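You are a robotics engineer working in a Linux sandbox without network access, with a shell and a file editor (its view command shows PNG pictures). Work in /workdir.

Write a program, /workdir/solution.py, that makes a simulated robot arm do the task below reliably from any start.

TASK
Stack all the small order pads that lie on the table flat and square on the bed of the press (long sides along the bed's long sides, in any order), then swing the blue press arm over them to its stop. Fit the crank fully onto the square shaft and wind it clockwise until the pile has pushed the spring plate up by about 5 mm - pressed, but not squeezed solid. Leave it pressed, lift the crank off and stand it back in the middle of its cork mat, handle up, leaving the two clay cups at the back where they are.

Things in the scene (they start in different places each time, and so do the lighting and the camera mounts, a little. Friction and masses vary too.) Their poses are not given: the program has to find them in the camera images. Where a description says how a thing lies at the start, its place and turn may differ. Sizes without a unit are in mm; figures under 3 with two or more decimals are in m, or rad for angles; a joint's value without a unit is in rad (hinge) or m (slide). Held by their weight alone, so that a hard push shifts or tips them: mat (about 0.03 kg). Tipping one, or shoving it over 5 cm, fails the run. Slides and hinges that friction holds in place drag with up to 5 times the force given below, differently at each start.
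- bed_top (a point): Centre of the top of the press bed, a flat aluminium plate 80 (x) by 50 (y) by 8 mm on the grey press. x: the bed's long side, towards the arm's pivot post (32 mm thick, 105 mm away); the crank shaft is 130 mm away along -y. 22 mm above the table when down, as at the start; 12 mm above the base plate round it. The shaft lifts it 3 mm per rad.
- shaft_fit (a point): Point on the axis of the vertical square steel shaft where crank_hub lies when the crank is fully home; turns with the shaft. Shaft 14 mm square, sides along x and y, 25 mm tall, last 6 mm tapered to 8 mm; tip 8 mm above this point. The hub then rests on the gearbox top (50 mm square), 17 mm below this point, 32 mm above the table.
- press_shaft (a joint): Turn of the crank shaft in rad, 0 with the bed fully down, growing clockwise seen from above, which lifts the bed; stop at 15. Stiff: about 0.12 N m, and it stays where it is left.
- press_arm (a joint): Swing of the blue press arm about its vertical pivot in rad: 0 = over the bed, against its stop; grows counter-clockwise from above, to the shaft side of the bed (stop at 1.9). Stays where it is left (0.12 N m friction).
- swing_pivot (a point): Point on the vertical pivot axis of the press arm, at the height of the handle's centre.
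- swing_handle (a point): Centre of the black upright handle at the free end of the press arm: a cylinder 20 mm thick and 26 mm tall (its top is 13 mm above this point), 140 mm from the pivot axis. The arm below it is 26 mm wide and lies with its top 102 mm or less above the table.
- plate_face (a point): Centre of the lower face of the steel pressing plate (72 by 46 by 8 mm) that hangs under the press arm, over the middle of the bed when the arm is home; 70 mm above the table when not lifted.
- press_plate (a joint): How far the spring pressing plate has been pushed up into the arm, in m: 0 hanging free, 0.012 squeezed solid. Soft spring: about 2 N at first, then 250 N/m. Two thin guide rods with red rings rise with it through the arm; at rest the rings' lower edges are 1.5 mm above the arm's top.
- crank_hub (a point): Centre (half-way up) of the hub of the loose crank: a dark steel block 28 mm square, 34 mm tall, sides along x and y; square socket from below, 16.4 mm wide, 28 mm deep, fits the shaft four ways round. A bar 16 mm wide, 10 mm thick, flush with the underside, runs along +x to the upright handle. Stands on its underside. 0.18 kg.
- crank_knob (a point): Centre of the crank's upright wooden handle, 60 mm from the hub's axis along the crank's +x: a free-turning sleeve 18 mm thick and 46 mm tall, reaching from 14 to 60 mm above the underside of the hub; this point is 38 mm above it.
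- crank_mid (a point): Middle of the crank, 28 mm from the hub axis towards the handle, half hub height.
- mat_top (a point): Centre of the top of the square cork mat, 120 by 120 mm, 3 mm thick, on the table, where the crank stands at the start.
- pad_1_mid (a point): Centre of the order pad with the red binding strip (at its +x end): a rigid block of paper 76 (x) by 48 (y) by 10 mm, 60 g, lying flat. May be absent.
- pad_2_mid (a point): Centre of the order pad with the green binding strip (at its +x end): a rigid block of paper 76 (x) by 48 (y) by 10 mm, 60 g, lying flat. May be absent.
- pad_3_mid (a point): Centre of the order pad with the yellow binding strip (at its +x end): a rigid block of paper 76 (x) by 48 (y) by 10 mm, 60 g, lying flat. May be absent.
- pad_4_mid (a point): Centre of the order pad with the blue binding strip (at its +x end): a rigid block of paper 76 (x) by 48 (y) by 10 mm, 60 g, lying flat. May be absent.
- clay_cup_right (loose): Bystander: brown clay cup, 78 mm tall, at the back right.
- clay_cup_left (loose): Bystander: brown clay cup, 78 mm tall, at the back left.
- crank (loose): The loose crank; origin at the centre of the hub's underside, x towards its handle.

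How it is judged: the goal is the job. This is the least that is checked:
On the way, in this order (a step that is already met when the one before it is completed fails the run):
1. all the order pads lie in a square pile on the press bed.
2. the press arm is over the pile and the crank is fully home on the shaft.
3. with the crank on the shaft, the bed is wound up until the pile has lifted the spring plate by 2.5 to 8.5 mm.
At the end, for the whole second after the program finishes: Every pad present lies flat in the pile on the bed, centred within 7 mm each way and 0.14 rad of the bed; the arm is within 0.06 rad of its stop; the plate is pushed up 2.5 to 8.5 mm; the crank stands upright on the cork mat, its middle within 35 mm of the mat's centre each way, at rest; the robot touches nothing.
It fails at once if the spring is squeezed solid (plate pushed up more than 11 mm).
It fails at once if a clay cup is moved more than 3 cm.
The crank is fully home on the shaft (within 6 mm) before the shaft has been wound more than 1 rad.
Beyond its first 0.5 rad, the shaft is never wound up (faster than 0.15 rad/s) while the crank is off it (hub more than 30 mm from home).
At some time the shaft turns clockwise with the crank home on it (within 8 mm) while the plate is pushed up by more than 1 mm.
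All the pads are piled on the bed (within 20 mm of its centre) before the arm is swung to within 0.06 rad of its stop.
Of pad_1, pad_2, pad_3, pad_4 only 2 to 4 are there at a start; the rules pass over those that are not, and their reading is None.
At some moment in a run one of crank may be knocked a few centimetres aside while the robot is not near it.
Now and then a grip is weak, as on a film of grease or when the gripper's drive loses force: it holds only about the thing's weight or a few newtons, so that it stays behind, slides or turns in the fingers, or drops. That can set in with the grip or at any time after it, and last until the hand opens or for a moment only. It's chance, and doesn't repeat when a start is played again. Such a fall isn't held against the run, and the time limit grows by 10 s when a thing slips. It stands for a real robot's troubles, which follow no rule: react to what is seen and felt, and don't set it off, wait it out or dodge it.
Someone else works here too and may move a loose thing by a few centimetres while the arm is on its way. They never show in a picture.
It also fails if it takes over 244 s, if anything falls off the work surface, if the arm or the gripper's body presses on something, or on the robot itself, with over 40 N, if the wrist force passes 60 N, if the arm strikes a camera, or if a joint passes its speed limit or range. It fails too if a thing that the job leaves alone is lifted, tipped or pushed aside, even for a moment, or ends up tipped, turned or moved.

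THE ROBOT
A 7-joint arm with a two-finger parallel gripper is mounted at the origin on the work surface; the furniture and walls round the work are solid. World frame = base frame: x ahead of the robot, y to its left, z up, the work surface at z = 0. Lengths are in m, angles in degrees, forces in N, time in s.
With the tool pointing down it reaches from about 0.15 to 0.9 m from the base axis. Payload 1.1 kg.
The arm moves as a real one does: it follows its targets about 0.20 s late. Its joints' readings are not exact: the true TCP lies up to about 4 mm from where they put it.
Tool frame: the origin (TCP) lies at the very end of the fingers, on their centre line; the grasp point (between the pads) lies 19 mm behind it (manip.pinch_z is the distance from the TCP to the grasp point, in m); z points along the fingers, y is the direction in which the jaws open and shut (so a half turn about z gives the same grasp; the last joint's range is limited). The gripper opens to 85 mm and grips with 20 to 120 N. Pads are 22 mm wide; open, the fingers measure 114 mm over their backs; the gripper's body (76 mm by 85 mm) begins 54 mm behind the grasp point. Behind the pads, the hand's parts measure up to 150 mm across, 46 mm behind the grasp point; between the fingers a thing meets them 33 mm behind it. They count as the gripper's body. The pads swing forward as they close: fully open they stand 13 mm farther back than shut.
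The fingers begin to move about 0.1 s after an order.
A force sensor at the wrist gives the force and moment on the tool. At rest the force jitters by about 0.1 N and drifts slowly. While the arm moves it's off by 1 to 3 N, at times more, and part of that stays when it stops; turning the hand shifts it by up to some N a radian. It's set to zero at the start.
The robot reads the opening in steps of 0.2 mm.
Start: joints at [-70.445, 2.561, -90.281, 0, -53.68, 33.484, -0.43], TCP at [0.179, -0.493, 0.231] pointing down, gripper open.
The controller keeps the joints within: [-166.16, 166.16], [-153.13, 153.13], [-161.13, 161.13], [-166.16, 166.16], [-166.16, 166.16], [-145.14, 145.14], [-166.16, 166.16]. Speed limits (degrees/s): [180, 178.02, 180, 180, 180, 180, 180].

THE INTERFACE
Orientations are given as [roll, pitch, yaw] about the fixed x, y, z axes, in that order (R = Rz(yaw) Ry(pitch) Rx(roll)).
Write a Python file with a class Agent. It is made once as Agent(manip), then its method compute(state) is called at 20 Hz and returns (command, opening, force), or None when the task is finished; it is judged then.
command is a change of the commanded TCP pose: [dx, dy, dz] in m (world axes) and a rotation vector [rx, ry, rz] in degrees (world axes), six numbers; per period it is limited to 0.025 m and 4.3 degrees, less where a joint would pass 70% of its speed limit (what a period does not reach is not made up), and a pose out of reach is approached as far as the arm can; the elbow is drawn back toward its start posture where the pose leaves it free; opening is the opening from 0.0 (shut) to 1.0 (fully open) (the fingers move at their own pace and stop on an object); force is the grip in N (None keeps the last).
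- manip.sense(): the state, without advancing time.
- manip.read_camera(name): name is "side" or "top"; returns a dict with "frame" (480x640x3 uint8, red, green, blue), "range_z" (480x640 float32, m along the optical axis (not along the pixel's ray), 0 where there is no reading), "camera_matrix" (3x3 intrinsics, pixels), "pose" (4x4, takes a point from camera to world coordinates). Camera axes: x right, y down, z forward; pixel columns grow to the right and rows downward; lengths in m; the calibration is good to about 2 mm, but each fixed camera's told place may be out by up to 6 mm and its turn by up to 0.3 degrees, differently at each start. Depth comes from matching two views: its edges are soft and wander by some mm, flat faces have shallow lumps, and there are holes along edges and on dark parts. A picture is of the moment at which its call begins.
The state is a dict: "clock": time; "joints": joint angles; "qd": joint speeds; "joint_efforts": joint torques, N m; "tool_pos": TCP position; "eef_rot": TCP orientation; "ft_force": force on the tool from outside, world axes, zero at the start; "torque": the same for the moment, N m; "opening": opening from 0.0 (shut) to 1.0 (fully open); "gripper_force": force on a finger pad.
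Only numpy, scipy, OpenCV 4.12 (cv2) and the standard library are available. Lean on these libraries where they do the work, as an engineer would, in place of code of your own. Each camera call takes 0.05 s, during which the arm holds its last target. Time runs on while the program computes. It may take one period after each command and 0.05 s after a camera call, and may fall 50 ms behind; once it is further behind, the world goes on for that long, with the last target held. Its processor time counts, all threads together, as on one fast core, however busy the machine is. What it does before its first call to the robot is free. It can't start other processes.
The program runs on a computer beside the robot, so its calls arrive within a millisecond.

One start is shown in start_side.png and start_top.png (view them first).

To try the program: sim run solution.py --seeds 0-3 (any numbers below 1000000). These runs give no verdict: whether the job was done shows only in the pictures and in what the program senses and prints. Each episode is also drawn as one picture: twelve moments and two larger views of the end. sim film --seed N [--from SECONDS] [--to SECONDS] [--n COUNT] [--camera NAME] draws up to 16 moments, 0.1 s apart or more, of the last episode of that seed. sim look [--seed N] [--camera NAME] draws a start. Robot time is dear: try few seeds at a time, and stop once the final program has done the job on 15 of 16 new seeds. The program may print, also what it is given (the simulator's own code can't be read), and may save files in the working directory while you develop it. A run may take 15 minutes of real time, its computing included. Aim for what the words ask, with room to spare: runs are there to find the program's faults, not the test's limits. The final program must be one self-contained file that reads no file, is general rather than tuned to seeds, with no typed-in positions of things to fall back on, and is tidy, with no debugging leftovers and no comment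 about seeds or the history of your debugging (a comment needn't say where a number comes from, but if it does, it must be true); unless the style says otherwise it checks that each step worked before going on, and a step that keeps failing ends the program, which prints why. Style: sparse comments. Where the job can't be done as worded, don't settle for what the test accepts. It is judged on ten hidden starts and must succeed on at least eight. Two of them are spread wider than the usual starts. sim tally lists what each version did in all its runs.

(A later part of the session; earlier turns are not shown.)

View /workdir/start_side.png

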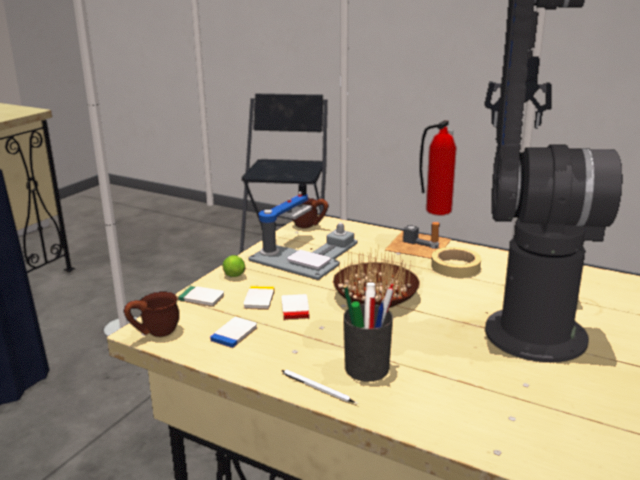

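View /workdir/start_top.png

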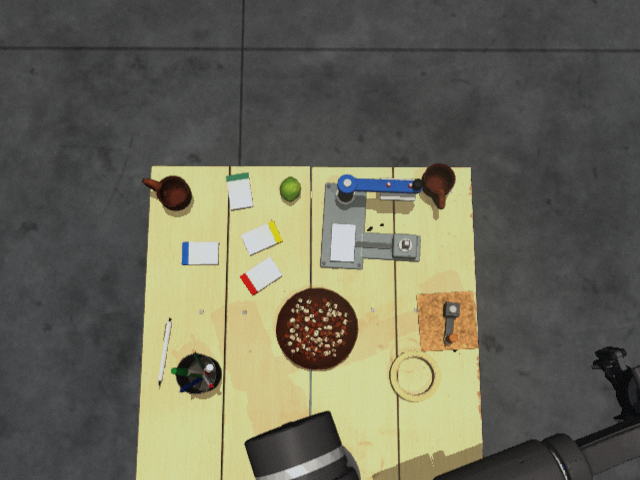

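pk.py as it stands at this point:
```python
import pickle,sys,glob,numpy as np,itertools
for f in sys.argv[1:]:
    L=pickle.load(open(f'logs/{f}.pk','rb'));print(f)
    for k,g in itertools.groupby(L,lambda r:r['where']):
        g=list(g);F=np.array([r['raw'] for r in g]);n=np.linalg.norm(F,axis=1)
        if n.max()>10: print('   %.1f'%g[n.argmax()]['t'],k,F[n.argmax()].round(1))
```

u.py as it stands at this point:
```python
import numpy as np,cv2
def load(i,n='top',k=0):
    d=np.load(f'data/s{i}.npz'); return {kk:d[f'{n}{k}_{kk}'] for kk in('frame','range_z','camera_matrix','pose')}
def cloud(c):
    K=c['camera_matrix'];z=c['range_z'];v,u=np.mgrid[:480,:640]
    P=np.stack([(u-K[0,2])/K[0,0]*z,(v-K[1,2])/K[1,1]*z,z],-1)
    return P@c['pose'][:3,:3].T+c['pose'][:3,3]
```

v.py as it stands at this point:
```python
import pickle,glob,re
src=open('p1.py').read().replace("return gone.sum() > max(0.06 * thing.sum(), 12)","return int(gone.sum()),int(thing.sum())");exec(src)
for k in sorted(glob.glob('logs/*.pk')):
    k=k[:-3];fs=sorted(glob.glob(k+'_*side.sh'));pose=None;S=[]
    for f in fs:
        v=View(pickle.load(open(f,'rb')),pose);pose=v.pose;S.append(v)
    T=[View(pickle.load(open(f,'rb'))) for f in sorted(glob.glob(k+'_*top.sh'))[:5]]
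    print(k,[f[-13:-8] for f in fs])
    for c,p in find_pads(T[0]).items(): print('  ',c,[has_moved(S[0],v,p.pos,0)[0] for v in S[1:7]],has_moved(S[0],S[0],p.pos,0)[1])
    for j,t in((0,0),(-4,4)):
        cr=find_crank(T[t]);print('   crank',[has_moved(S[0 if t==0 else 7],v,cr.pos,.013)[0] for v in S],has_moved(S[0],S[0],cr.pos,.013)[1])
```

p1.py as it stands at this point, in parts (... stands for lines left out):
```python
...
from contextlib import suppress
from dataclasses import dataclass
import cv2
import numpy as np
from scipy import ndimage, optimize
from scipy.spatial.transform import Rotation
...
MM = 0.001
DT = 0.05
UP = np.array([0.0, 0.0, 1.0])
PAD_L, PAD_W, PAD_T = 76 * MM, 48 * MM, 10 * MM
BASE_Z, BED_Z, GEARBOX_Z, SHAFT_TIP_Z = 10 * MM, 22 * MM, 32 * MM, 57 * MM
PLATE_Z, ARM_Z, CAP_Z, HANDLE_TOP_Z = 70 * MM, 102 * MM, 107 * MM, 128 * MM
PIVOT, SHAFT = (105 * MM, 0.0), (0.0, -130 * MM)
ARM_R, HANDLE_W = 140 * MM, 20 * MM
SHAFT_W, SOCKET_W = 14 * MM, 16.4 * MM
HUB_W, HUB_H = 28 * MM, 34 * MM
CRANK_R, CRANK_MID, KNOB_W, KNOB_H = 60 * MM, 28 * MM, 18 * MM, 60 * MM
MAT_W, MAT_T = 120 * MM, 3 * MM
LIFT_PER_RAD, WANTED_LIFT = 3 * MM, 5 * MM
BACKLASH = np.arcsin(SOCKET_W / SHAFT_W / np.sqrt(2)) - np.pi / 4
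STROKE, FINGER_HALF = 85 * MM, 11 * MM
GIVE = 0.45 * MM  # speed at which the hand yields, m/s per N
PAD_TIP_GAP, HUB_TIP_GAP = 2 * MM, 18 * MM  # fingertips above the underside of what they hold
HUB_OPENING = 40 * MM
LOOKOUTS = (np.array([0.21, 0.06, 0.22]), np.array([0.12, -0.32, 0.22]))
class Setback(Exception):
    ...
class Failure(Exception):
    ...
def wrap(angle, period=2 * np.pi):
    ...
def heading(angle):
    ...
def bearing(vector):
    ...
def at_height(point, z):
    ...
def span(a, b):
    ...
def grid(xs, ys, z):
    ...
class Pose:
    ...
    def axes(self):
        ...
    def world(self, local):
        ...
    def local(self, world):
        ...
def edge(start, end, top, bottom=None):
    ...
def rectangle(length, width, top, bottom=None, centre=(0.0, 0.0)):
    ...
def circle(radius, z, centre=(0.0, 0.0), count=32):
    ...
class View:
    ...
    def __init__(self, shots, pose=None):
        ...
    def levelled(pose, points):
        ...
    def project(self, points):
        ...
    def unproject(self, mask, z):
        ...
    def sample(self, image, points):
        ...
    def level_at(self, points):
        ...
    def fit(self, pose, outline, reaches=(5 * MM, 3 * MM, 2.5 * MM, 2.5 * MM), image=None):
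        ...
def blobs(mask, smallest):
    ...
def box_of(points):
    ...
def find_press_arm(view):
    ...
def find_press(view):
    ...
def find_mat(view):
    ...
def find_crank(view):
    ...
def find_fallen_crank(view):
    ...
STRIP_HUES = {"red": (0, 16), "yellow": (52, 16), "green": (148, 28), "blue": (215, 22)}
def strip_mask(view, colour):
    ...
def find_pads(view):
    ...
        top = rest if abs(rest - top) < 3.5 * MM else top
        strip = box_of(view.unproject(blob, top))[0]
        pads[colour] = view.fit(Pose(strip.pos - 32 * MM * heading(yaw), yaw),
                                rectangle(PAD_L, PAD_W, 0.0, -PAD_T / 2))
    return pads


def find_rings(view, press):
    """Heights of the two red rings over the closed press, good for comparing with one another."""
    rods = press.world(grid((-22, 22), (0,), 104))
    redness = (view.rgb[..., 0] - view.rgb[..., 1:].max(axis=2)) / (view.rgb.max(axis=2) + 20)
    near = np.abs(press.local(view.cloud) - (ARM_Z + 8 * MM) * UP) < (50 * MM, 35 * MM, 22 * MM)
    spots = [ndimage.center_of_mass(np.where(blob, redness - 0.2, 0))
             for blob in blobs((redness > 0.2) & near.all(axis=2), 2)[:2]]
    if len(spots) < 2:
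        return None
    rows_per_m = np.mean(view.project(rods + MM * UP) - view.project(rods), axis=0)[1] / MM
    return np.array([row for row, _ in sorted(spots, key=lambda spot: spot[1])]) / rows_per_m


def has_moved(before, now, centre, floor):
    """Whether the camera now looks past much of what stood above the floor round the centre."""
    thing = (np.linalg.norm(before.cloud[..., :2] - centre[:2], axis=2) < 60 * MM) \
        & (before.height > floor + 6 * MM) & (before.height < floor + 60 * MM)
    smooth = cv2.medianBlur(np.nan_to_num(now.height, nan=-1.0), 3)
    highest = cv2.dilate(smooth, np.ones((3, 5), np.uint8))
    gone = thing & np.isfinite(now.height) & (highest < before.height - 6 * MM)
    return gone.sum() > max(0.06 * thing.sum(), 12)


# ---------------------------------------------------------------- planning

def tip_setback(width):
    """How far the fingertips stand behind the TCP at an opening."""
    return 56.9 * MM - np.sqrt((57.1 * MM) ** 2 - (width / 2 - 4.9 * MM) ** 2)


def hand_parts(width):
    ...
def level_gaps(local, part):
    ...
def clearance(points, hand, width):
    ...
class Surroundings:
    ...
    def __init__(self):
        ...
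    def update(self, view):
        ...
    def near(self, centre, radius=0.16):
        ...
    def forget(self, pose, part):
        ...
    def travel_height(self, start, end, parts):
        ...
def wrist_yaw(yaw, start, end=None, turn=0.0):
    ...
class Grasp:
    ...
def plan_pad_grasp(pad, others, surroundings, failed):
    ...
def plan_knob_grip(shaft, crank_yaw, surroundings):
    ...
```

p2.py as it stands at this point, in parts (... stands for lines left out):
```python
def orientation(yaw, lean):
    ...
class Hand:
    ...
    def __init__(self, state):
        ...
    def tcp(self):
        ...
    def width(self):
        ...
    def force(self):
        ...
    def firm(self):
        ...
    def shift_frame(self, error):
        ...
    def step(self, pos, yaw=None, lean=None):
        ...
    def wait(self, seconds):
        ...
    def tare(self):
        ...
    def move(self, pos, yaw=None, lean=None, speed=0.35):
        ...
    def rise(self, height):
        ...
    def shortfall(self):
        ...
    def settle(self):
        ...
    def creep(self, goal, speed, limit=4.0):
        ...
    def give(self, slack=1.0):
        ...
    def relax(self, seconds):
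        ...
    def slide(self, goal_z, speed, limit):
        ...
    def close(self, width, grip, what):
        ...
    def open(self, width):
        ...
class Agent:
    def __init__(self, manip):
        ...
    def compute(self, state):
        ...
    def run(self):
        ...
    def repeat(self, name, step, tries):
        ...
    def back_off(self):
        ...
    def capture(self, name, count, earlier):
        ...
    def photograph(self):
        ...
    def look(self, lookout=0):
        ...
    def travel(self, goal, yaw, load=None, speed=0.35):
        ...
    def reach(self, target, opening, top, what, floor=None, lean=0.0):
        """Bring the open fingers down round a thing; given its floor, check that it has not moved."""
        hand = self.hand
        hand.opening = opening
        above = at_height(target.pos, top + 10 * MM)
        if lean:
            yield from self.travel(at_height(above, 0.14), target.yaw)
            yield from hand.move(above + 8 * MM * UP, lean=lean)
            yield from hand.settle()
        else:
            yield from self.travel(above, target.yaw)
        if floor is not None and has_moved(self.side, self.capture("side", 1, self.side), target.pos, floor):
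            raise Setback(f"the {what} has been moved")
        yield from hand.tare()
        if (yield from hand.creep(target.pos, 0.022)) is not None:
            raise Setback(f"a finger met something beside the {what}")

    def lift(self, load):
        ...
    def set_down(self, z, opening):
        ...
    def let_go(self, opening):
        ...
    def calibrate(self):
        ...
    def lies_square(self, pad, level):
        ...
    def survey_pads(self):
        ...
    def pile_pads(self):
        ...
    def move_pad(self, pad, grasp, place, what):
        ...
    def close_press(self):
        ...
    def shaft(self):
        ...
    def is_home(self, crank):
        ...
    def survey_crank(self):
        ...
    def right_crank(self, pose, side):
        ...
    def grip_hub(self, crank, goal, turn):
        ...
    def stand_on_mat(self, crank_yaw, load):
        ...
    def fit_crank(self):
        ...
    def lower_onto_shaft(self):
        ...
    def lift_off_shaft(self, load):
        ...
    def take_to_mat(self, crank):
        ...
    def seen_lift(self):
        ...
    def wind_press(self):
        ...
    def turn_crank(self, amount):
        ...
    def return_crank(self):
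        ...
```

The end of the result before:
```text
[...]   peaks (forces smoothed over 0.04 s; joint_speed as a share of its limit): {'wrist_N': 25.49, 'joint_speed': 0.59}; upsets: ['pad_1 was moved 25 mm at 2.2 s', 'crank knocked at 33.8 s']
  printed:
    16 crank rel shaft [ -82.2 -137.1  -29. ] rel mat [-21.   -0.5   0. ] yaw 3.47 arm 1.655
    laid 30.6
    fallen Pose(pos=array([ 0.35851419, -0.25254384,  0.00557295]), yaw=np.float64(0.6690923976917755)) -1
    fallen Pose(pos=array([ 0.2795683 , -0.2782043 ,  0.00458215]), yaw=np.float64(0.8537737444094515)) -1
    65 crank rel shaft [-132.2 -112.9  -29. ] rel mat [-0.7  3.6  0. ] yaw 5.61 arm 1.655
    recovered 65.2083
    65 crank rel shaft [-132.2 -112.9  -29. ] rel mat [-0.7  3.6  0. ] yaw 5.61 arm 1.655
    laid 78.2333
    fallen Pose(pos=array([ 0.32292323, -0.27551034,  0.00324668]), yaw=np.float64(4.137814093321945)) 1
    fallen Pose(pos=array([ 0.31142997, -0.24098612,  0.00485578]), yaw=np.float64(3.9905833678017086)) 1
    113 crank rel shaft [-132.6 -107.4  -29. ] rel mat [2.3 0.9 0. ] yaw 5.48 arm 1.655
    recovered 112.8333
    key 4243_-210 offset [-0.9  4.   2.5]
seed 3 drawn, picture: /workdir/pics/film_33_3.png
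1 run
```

```bash
cd /workdir; cat > cmp.py <<'E'
import pickle,glob,sys
from p1 import *
ims=[]
for k in sys.argv[1:]:
    fs=sorted(glob.glob(f'logs/{k}_*top.sh'));a,b=[np.mean([s['frame'] for s in pickle.load(open(f,'rb'))],0) for f in(fs[0],fs[-1])]
    g=np.dstack([b[...,1],b[...,1],a[...,1]])[130:430,120:520]
    g=cv2.resize(g.astype(np.uint8),None,fx=1.5,fy=1.5);cv2.putText(g,k,(5,20),0,.6,(255,255,255));ims.append(g)
while len(ims)%3: ims.append(ims[0]*0)
cv2.imwrite('m2.png',np.vstack([np.hstack(ims[i:i+3]) for i in range(0,len(ims),3)]))
E
python3 cmp.py 4882_-666 4837_-203 4945_-644 5103_-575 4552_-78 5145_-671
cat > v.py <<'E'
import pickle,glob
src=open('p1.py').read().replace("return gone.sum() > max(0.06 * thing.sum(), 12)","return int(gone.sum()),int(thing.sum())");exec(src)
def V(f,p=None): return View(pickle.load(open(f,'rb')),p)
fs=sorted(glob.glob('logs/5145_-671_*side.sh'));a=V(fs[1]);b=V(fs[2],a.pose);p=find_pads(V(fs[1].replace('side','top')))['red'];print(fs[1:3],has_moved(a,b,p.pos,0))
u,r=a.project(p.pos).astype(int);sl=np.s_[r-30:r+25,u-45:u+45];row=[]
for v in(a,b):
    h=cv2.applyColorMap(np.clip(np.nan_to_num(v.height)/.03*255,0,255).astype(np.uint8),cv2.COLORMAP_TURBO);h[np.isnan(v.height)]=0
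    row+=[cv2.resize(x[sl],None,fx=5,fy=5,interpolation=0) for x in(v.rgb[...,::-1].astype(np.uint8),h)]
rows=[np.hstack(row)]
for k in('5103_-575','4552_-78'):
    fs=sorted(glob.glob(f'logs/{k}_*side.sh'));pr=find_press(V(fs[0].replace('side','top')));a=V(fs[0]);row=[]
    for f in fs[-3:-1]:
        v=V(f,a.pose);print(f,find_rings(v,pr));u,r=v.project(pr.pos+[0,0,.1]).astype(int);sl=np.s_[r-20:r+15,u-22:u+23]
        red=(v.rgb[...,0]-v.rgb[...,1:].max(2))/(v.rgb.max(2)+20);near=(np.abs(pr.local(v.cloud)-.11*UP)<(.05,.035,.022)).all(2)
        row+=[cv2.resize(x[sl],None,fx=10,fy=10,interpolation=0) for x in(v.rgb[...,::-1].astype(np.uint8),np.dstack([near*120,(red>.2)*100,red.clip(0,1)*255]).astype(np.uint8))]
    rows.append(np.hstack(row))
cv2.imwrite('m.png',np.vstack(rows))
E
python3 v.py; python3 pk.py 5103_-575 | grep -i "turn_crank\|shaft"
```

View /workdir/m.png

View /workdir/m2.png

```text
['logs/5145_-671_016.8_side.sh', 'logs/5145_-671_019.6_side.sh'] (22, 732)
logs/5103_-575_083.5_side.sh [-0.46449897 -0.47565829]
logs/5103_-575_104.8_side.sh [-0.45985726 -0.47089242]
logs/4552_-78_069.9_side.sh [-0.46646112 -0.47353698]
logs/4552_-78_094.7_side.sh [-0.4622675  -0.46868932]
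   79.7 fit_crank/lower_onto_shaft/slide [-3.7  2.2 20. ]
   80.2 fit_crank/lower_onto_shaft [-4.   1.8 19.9]
   89.9 wind_press/turn_crank [-1.1  9.2 15. ]
   110.4 return_crank/take_to_mat/grip_hub/close [-3.8  0.5 22.2]
   110.7 return_crank/take_to_mat/grip_hub/close/relax [-2.7  0.5 19.7]
   110.9 return_crank/take_to_mat/lift_off_shaft/relax [-2.7  0.6 19.5]
   116.7 return_crank/take_to_mat/stand_on_mat/set_down/wait [-4.1  0.8 20.2]
   116.7 return_crank/take_to_mat/stand_on_mat/set_down/let_go/open [-4.2  1.1 20.3]
```

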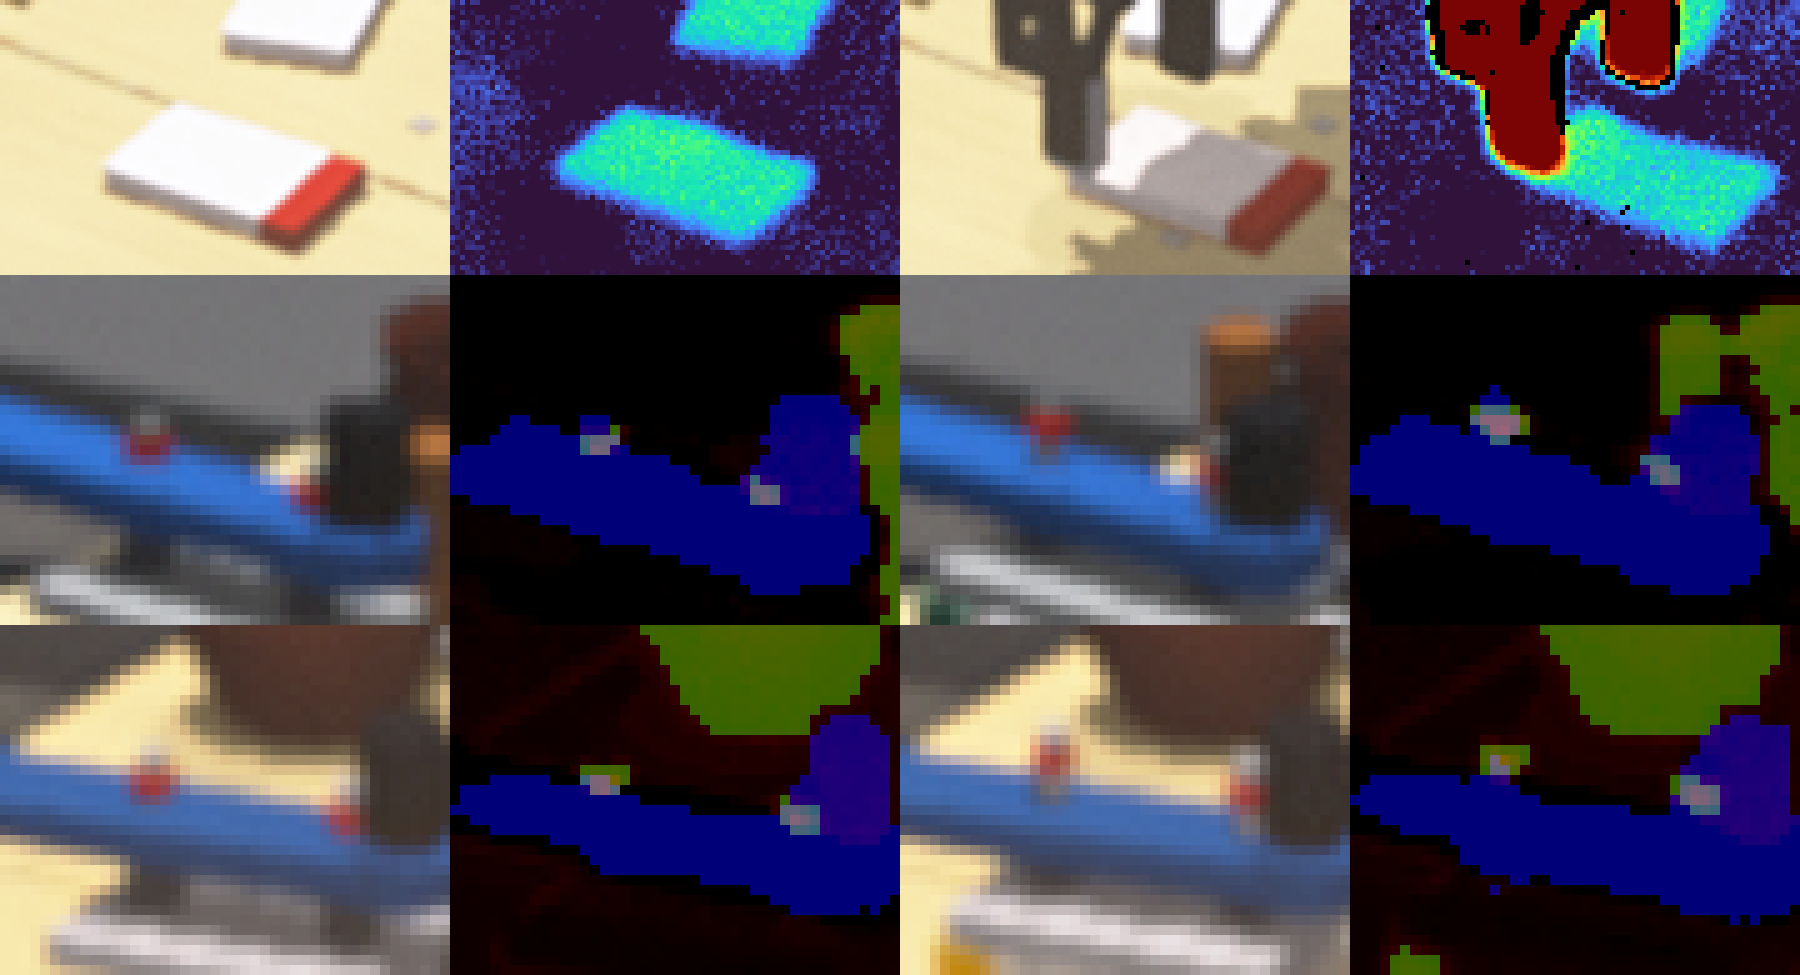

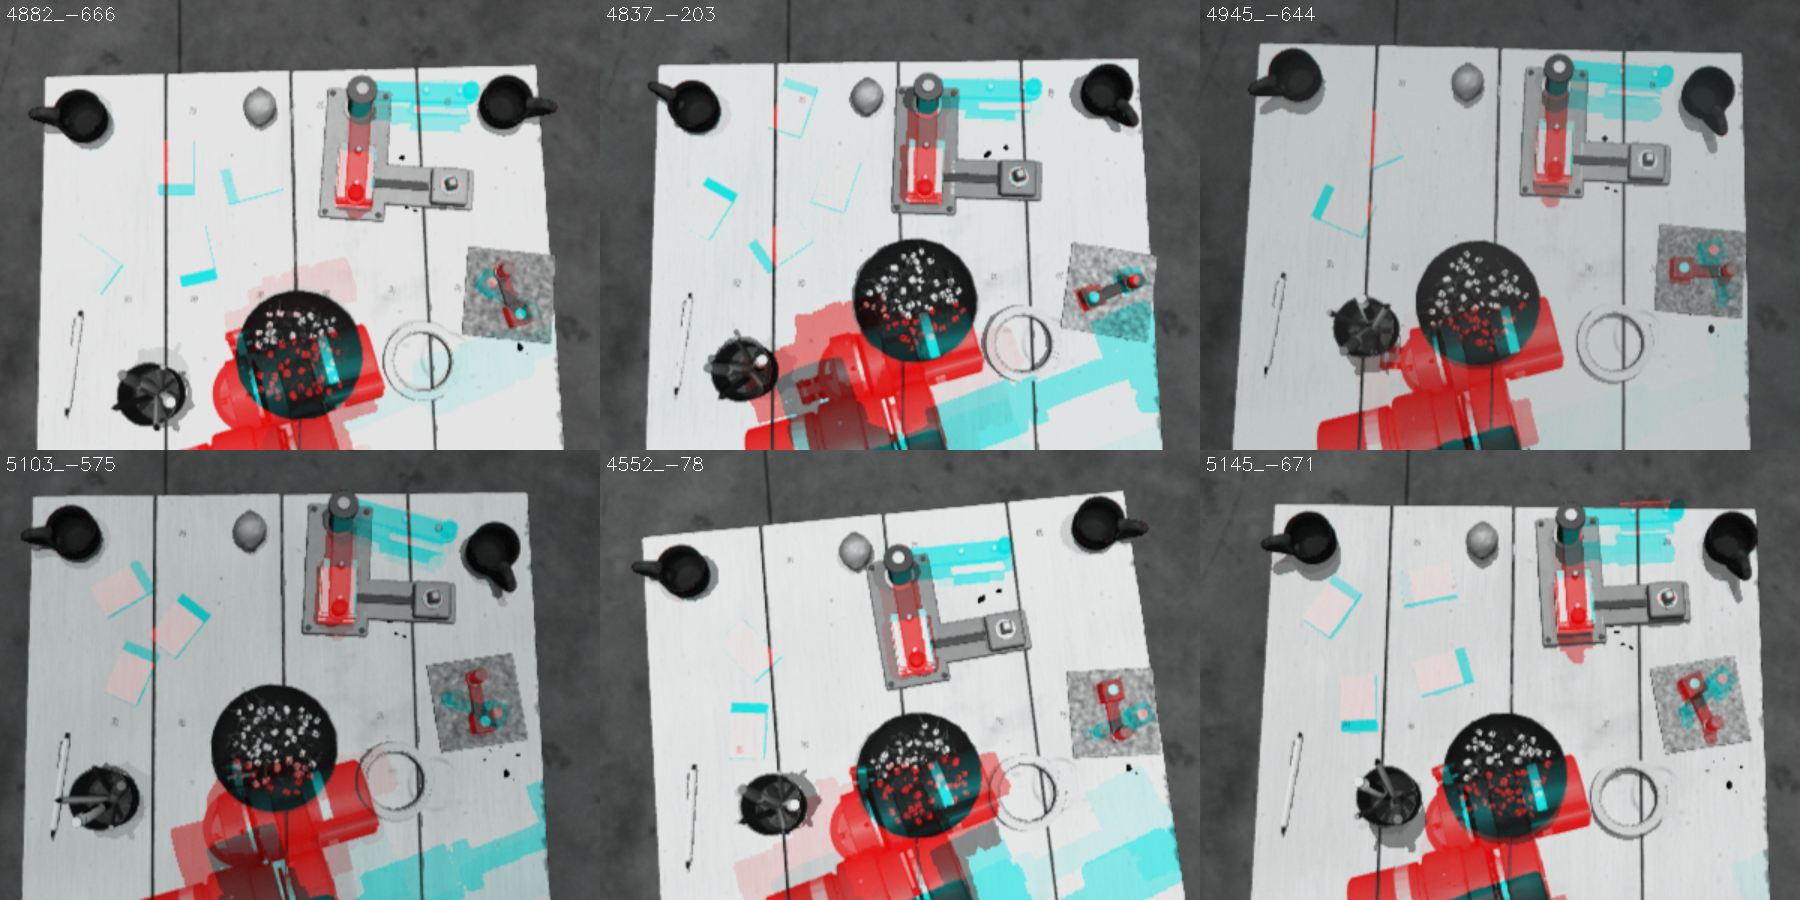

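```bash
cd /workdir; python3 - <<'E'
s=open('p1.py').read()
a=s.index("def find_rings");b=s.index("# ---------------------------------------------------------------- planning")
s=s[:a]+'''def find_rings(view, press):
    """Heights of the two red rings over the closed press, good only for comparing with earlier ones."""
    redness = (view.rgb[..., 0] - view.rgb[..., 1:].max(axis=2)) / (view.rgb.max(axis=2) + 20)
    arm = (np.abs(press.local(view.cloud) - (ARM_Z + 8 * MM) * UP) < (50 * MM, 35 * MM, 18 * MM)).all(axis=2)
    near = ndimage.binary_dilation(arm, iterations=4)
    rings = [blob for blob in blobs(redness > 0.22, 3) if blob.sum() < 35 and near[blob].all()]
    if len(rings) < 2:
        return None
    spots = sorted(ndimage.center_of_mass(np.where(blob, redness - 0.22, 0))[::-1] for blob in rings[:2])
    below, above = view.project(press.pos + np.outer((ARM_Z, ARM_Z + MM), UP))
    return np.array(spots)[:, 1] * MM / (above - below)[1]


def has_moved(before, now, centre, floor, top):
    """Whether, round the centre, something between floor and top shows in one view and not the other."""
    def missing(view, other):
        thing = (np.linalg.norm(view.cloud[..., :2] - centre[:2], axis=2) < 65 * MM) \\
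            & (view.height > floor + 6 * MM) & (view.height < top + 4 * MM)
        thing = ndimage.binary_opening(thing, np.ones((3, 3)))
        highest = cv2.dilate(cv2.medianBlur(np.nan_to_num(other.height, nan=-1.0), 3), np.ones((3, 5), np.uint8))
        return np.sum(thing & np.isfinite(other.height) & (highest < view.height - 6 * MM))

    return missing(before, now) + missing(now, before) > 24


'''+s[b:]
open('p1.py','w').write(s)
s=open('p2.py').read()
s=s.replace('''        if floor is not None and has_moved(self.side, self.capture("side", 1, self.side), target.pos, floor):''','''        if floor is not None and has_moved(self.side, self.capture("side", 1, self.side), target.pos, floor, top):''')
open('p2.py','w').write(s)
E
cat > v.py <<'E'
import pickle,glob,time
src=open('p1.py').read().replace("return missing(before, now) + missing(now, before) > 24","return int(missing(before, now)),int(missing(now, before))");exec(src)
def V(f,p=None): return View(pickle.load(open(f,'rb')),p)
for k in sorted(glob.glob('logs/*.pk')):
    L=pickle.load(open(k,'rb'));k=k[:-3];fs=sorted(glob.glob(k+'_*side.sh'));a=V(fs[0]);pr=find_press(V(fs[0].replace('side','top')));out=[];R=[]
    for f0,f in zip(fs,fs[1:]):
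        if not glob.glob(f.replace('side','top')):
            t=float(f[-13:-8]);r=min(L,key=lambda r:abs(r['t']-t));cr=r['pos'][2]>.05
            out.append((t,'c' if cr else 'p',has_moved(V(f0,a.pose),V(f,a.pose),r['pos'],.013 if cr else 0,r['pos'][2]-.01)))
        else:
            t0=time.process_time();r=find_rings(V(f,a.pose),pr)
            if r is not None:R.append(r)
    print(k,out,[np.round((r-R[0])*1e3,1) for r in R],time.process_time()-t0)
E
python3 v.py
cat > t2.py <<'E'
from p1 import *
from u import load
rng=np.random.default_rng(0)
for i in range(12):
    sh=[load(i,k=k) for k in range(2)];v=View(sh);ref=(find_press(v),find_mat(v),find_crank(v),find_pads(v));bad=[]
    for name,g,gam in (('dark',(.55,.55,.55),1),('vdark',(.4,.4,.4),1),('bright',(1.3,1.3,1.3),1),('warm',(1.08,1,.86),1),('cool',(.9,1,1.12),1),('green',(.93,1.04,.93),1),('pink',(1.05,.93,1.05),1),('gamL',(1,1,1),.75),('gamH',(1,1,1),1.3)):
        s2=[dict(s,frame=np.clip(255*(s['frame']/255)**gam*g,0,255).astype(np.uint8)) for s in sh];v=View(s2,v.pose)
        try: p=find_press(v)
        except Failure: p=None
        m,c,pads=find_mat(v),find_crank(v),find_pads(v)
        for n,a,b,tol in[('press',p,ref[0],1e-3),('mat',m,ref[1],3e-3),('crank',c,ref[2],1e-3)]+[(k,pads.get(k),ref[3][k],1.5e-3) for k in ref[3]]:
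            if a is None or span(a.pos,b.pos)>tol or (n!='mat' and abs(wrap(a.yaw-b.yaw))>.04): bad.append(name+':'+n+('' if a is None else '~'))
        if set(pads)-set(ref[3]): bad.append(name+':extra')
    print(i,bad)
E
python3 t2.py
```

```text
logs/4243_-210 [(18.5, 'c', (0, 0)), (37.2, 'p', (0, 1)), (51.8, 'c', (0, 3)), (67.7, 'c', (0, 0)), (85.4, 'p', (0, 0)), (99.7, 'c', (0, 0))] [] 0.07861542599999982
logs/4552_-78 [(19.2, 'p', (0, 0)), (31.4, 'p', (0, 0)), (56.7, 'c', (2, 0))] [array([0., 0.]), array([ 0., -0.]), array([4.9, 4.8])] 0.06434323900000027
logs/4837_-203 [(19.7, 'p', (0, 0)), (31.8, 'p', (0, 0)), (43.4, 'p', (0, 0)), (55.0, 'p', (0, 0)), (81.4, 'c', (0, 0))] [array([0., 0.]), array([-0., -0.]), array([4.8, 5.3]), array([4.9, 5.3])] 0.07434475200000001
logs/4882_-666 [(19.6, 'p', (0, 0)), (31.8, 'p', (0, 0)), (44.3, 'p', (0, 0)), (56.3, 'p', (0, 0)), (82.1, 'c', (0, 0))] [array([0., 0.]), array([-0. , -0.1])] 0.07272728800000028
logs/4945_-644 [(19.9, 'p', (0, 0)), (32.5, 'p', (0, 0)), (57.9, 'c', (0, 0))] [array([0., 0.]), array([-0.,  0.])] 0.06622766600000052
logs/5103_-575 [(19.5, 'p', (0, 0)), (31.4, 'p', (0, 0)), (43.7, 'p', (0, 0)), (69.9, 'c', (0, 0))] [array([0., 0.]), array([-0., -0.]), array([4.7, 4.7]), array([4.7, 4.7])] 0.0818224230000002
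logs/5145_-671 [(19.6, 'p', (22, 111)), (26.7, 'p', (0, 0)), (39.6, 'p', (0, 0)), (52.0, 'p', (0, 0)), (64.6, 'p', (0, 0)), (91.3, 'c', (0, 0))] [array([0., 0.]), array([ 0., -0.])] 0.07242828599999918
0 ['vdark:crank', 'warm:yellow', 'warm:green', 'warm:blue']
1 ['vdark:crank', 'warm:red', 'warm:blue']
2 ['dark:green~', 'vdark:crank', 'vdark:green', 'warm:red', 'warm:yellow', 'warm:green']
3 ['vdark:crank', 'warm:red', 'warm:yellow']
4 ['vdark:crank', 'cool:red', 'cool:yellow', 'cool:green', 'cool:blue', 'green:mat']
5 ['vdark:crank', 'cool:red', 'cool:yellow', 'cool:green', 'cool:blue', 'green:mat', 'green:yellow']
6 ['vdark:crank', 'vdark:red', 'vdark:yellow', 'warm:red', 'warm:yellow', 'cool:yellow', 'green:mat', 'green:yellow']
7 ['dark:crank', 'vdark:crank', 'vdark:green', 'cool:red', 'cool:green', 'cool:blue']
8 ['cool:red', 'cool:yellow', 'green:mat', 'green:yellow']
9 ['vdark:crank', 'vdark:red~', 'cool:red', 'cool:yellow', 'cool:green', 'cool:blue', 'green:mat']
10 ['vdark:crank', 'warm:red', 'warm:yellow', 'green:mat']
11 ['vdark:crank', 'warm:red', 'warm:yellow']
```

```bash
cd /workdir; cat > v.py <<'E'
import pickle,glob
from p1 import *
from u import load
np.set_printoptions(precision=2,suppress=True,linewidth=200)
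for i in range(12):
    v=View([load(i)]);pr=find_press(v);pads=find_pads(v);m=find_mat(v)
    pap=np.median(np.vstack([v.sample(v.rgb,p.world(grid(range(-30,15,5),range(-15,16,5),0))) for p in pads.values()]),0)
    bed=np.median(v.sample(v.rgb,pr.world(grid(range(-30,31,5),range(-15,16,5),22))),0)
    fl=np.median(v.rgb[v.height<-.3],0);tb=np.median(v.rgb[abs(v.height)<.003],0)
    ck=np.median(v.sample(v.hsv,m.world(grid(range(-50,51,5),range(-50,51,5),0))),0)
    n=lambda c:np.array([c[1],c[0]/c[1],c[2]/c[1]])
    print(i,'pap',n(pap),'bed',n(bed),'floor',n(fl),'table',n(tb),'cork',ck,{k:np.median(v.sample(v.hsv,p.world(grid((31,33),range(-15,16,5),0))),0) for k,p in pads.items() if k in'yellow green'})
def V(f,p=None): return View(pickle.load(open(f,'rb')),p)
rows=[]
for k in('4882_-666','4945_-644','5145_-671'):
    fs=sorted(glob.glob(f'logs/{k}_*side.sh'));pr=find_press(V(fs[0].replace('side','top')));a=V(fs[0]);row=[]
    for f in fs[-3:-1]:
        v=V(f,a.pose);u,r=v.project(pr.pos+[0,0,.1]).astype(int);sl=np.s_[r-20:r+15,u-22:u+23]
        red=(v.rgb[...,0]-v.rgb[...,1:].max(2))/(v.rgb.max(2)+20)
        row+=[cv2.resize(x[sl],None,fx=10,fy=10,interpolation=0) for x in(v.rgb[...,::-1].astype(np.uint8),np.dstack([(red>.22)*120,(red>.4)*200,red.clip(0,1)*400]).clip(0,255).astype(np.uint8))]
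    rows.append(np.hstack(row))
cv2.imwrite('m.png',np.vstack(rows))
E
python3 v.py
```

View /workdir/m.png

```text
0 pap [237.59   1.     0.94] bed [237.19   1.     0.99] floor [83.    1.    0.93] table [200.     1.07   0.73] cork [ 30.73   0.56 167.34] {'yellow': array([ 51.83,   0.92, 249.01], dtype=float32), 'green': array([146.01,   0.53, 114.04], dtype=float32)}
1 pap [215.97   1.03   0.92] bed [198.29   0.97   0.92] floor [78.    1.04  0.88] table [190.     1.09   0.68] cork [ 30.91   0.62 190.56] {}
2 pap [222.97   1.     0.94] bed [215.88   0.99   0.99] floor [83.    1.02  0.92] table [205.     1.07   0.72] cork [ 30.64   0.59 188.62] {'yellow': array([ 45.46,   0.94, 233.78], dtype=float32), 'green': array([145.37,   0.55, 105.27], dtype=float32)}
3 pap [235.23   0.99   0.96] bed [229.8    0.99   1.  ] floor [79.    1.01  0.95] table [197.     1.07   0.74] cork [ 27.81   0.56 166.99] {'yellow': array([ 46.59,   0.92, 237.31], dtype=float32)}
4 pap [228.     0.98   1.01] bed [228.     0.98   1.01] floor [79.    0.97  0.97] table [227.     0.98   0.74] cork [ 31.77   0.57 193.75] {'yellow': array([ 59.39,   0.91, 223.18], dtype=float32), 'green': array([145.81,   0.52, 148.72], dtype=float32)}
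5 pap [224.35   0.97   1.02] bed [224.21   0.97   1.03] floor [76.    0.97  1.01] table [222.     0.98   0.71] cork [ 35.     0.56 207.66] {'yellow': array([ 62.2 ,   0.91, 224.7 ], dtype=float32), 'green': array([145.19,   0.54, 146.28], dtype=float32)}
6 pap [193.46   0.99   0.99] bed [192.3    0.99   1.01] floor [63.    1.    0.97] table [192.     1.     0.74] cork [ 33.92   0.56 159.74] {'yellow': array([ 60.49,   0.8 , 193.81], dtype=float32)}
7 pap [201.     0.98   1.01] bed [200.96   0.98   1.01] floor [65.    1.    0.97] table [181.     1.07   0.71] cork [ 30.63   0.57 156.02] {'green': array([149.7 ,   0.55,  99.1 ], dtype=float32)}
8 pap [229.62   0.97   0.99] bed [229.69   0.97   1.03] floor [80.    0.95  1.02] table [225.     0.99   0.7 ] cork [ 34.29   0.58 212.78] {'yellow': array([ 62.14,   0.92, 229.73], dtype=float32)}
9 pap [226.31   0.99   1.  ] bed [226.1    0.99   1.  ] floor [77.    1.    0.97] table [212.     1.05   0.72] cork [ 32.81   0.57 208.36] {'yellow': array([ 53.34,   0.92, 223.57], dtype=float32), 'green': array([151.72,   0.55, 133.74], dtype=float32)}
10 pap [223.16   1.03   0.92] bed [234.75   1.     1.  ] floor [90.    1.03  0.92] table [207.     1.08   0.72] cork [ 33.86   0.56 198.29] {'yellow': array([ 50.02,   0.84, 246.57], dtype=float32)}
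11 pap [230.18   1.     0.92] bed [211.87   0.99   0.98] floor [82.    1.01  0.94] table [199.     1.07   0.73] cork [ 31.05   0.57 160.89] {'yellow': array([ 47.34,   0.93, 231.49], dtype=float32)}
```

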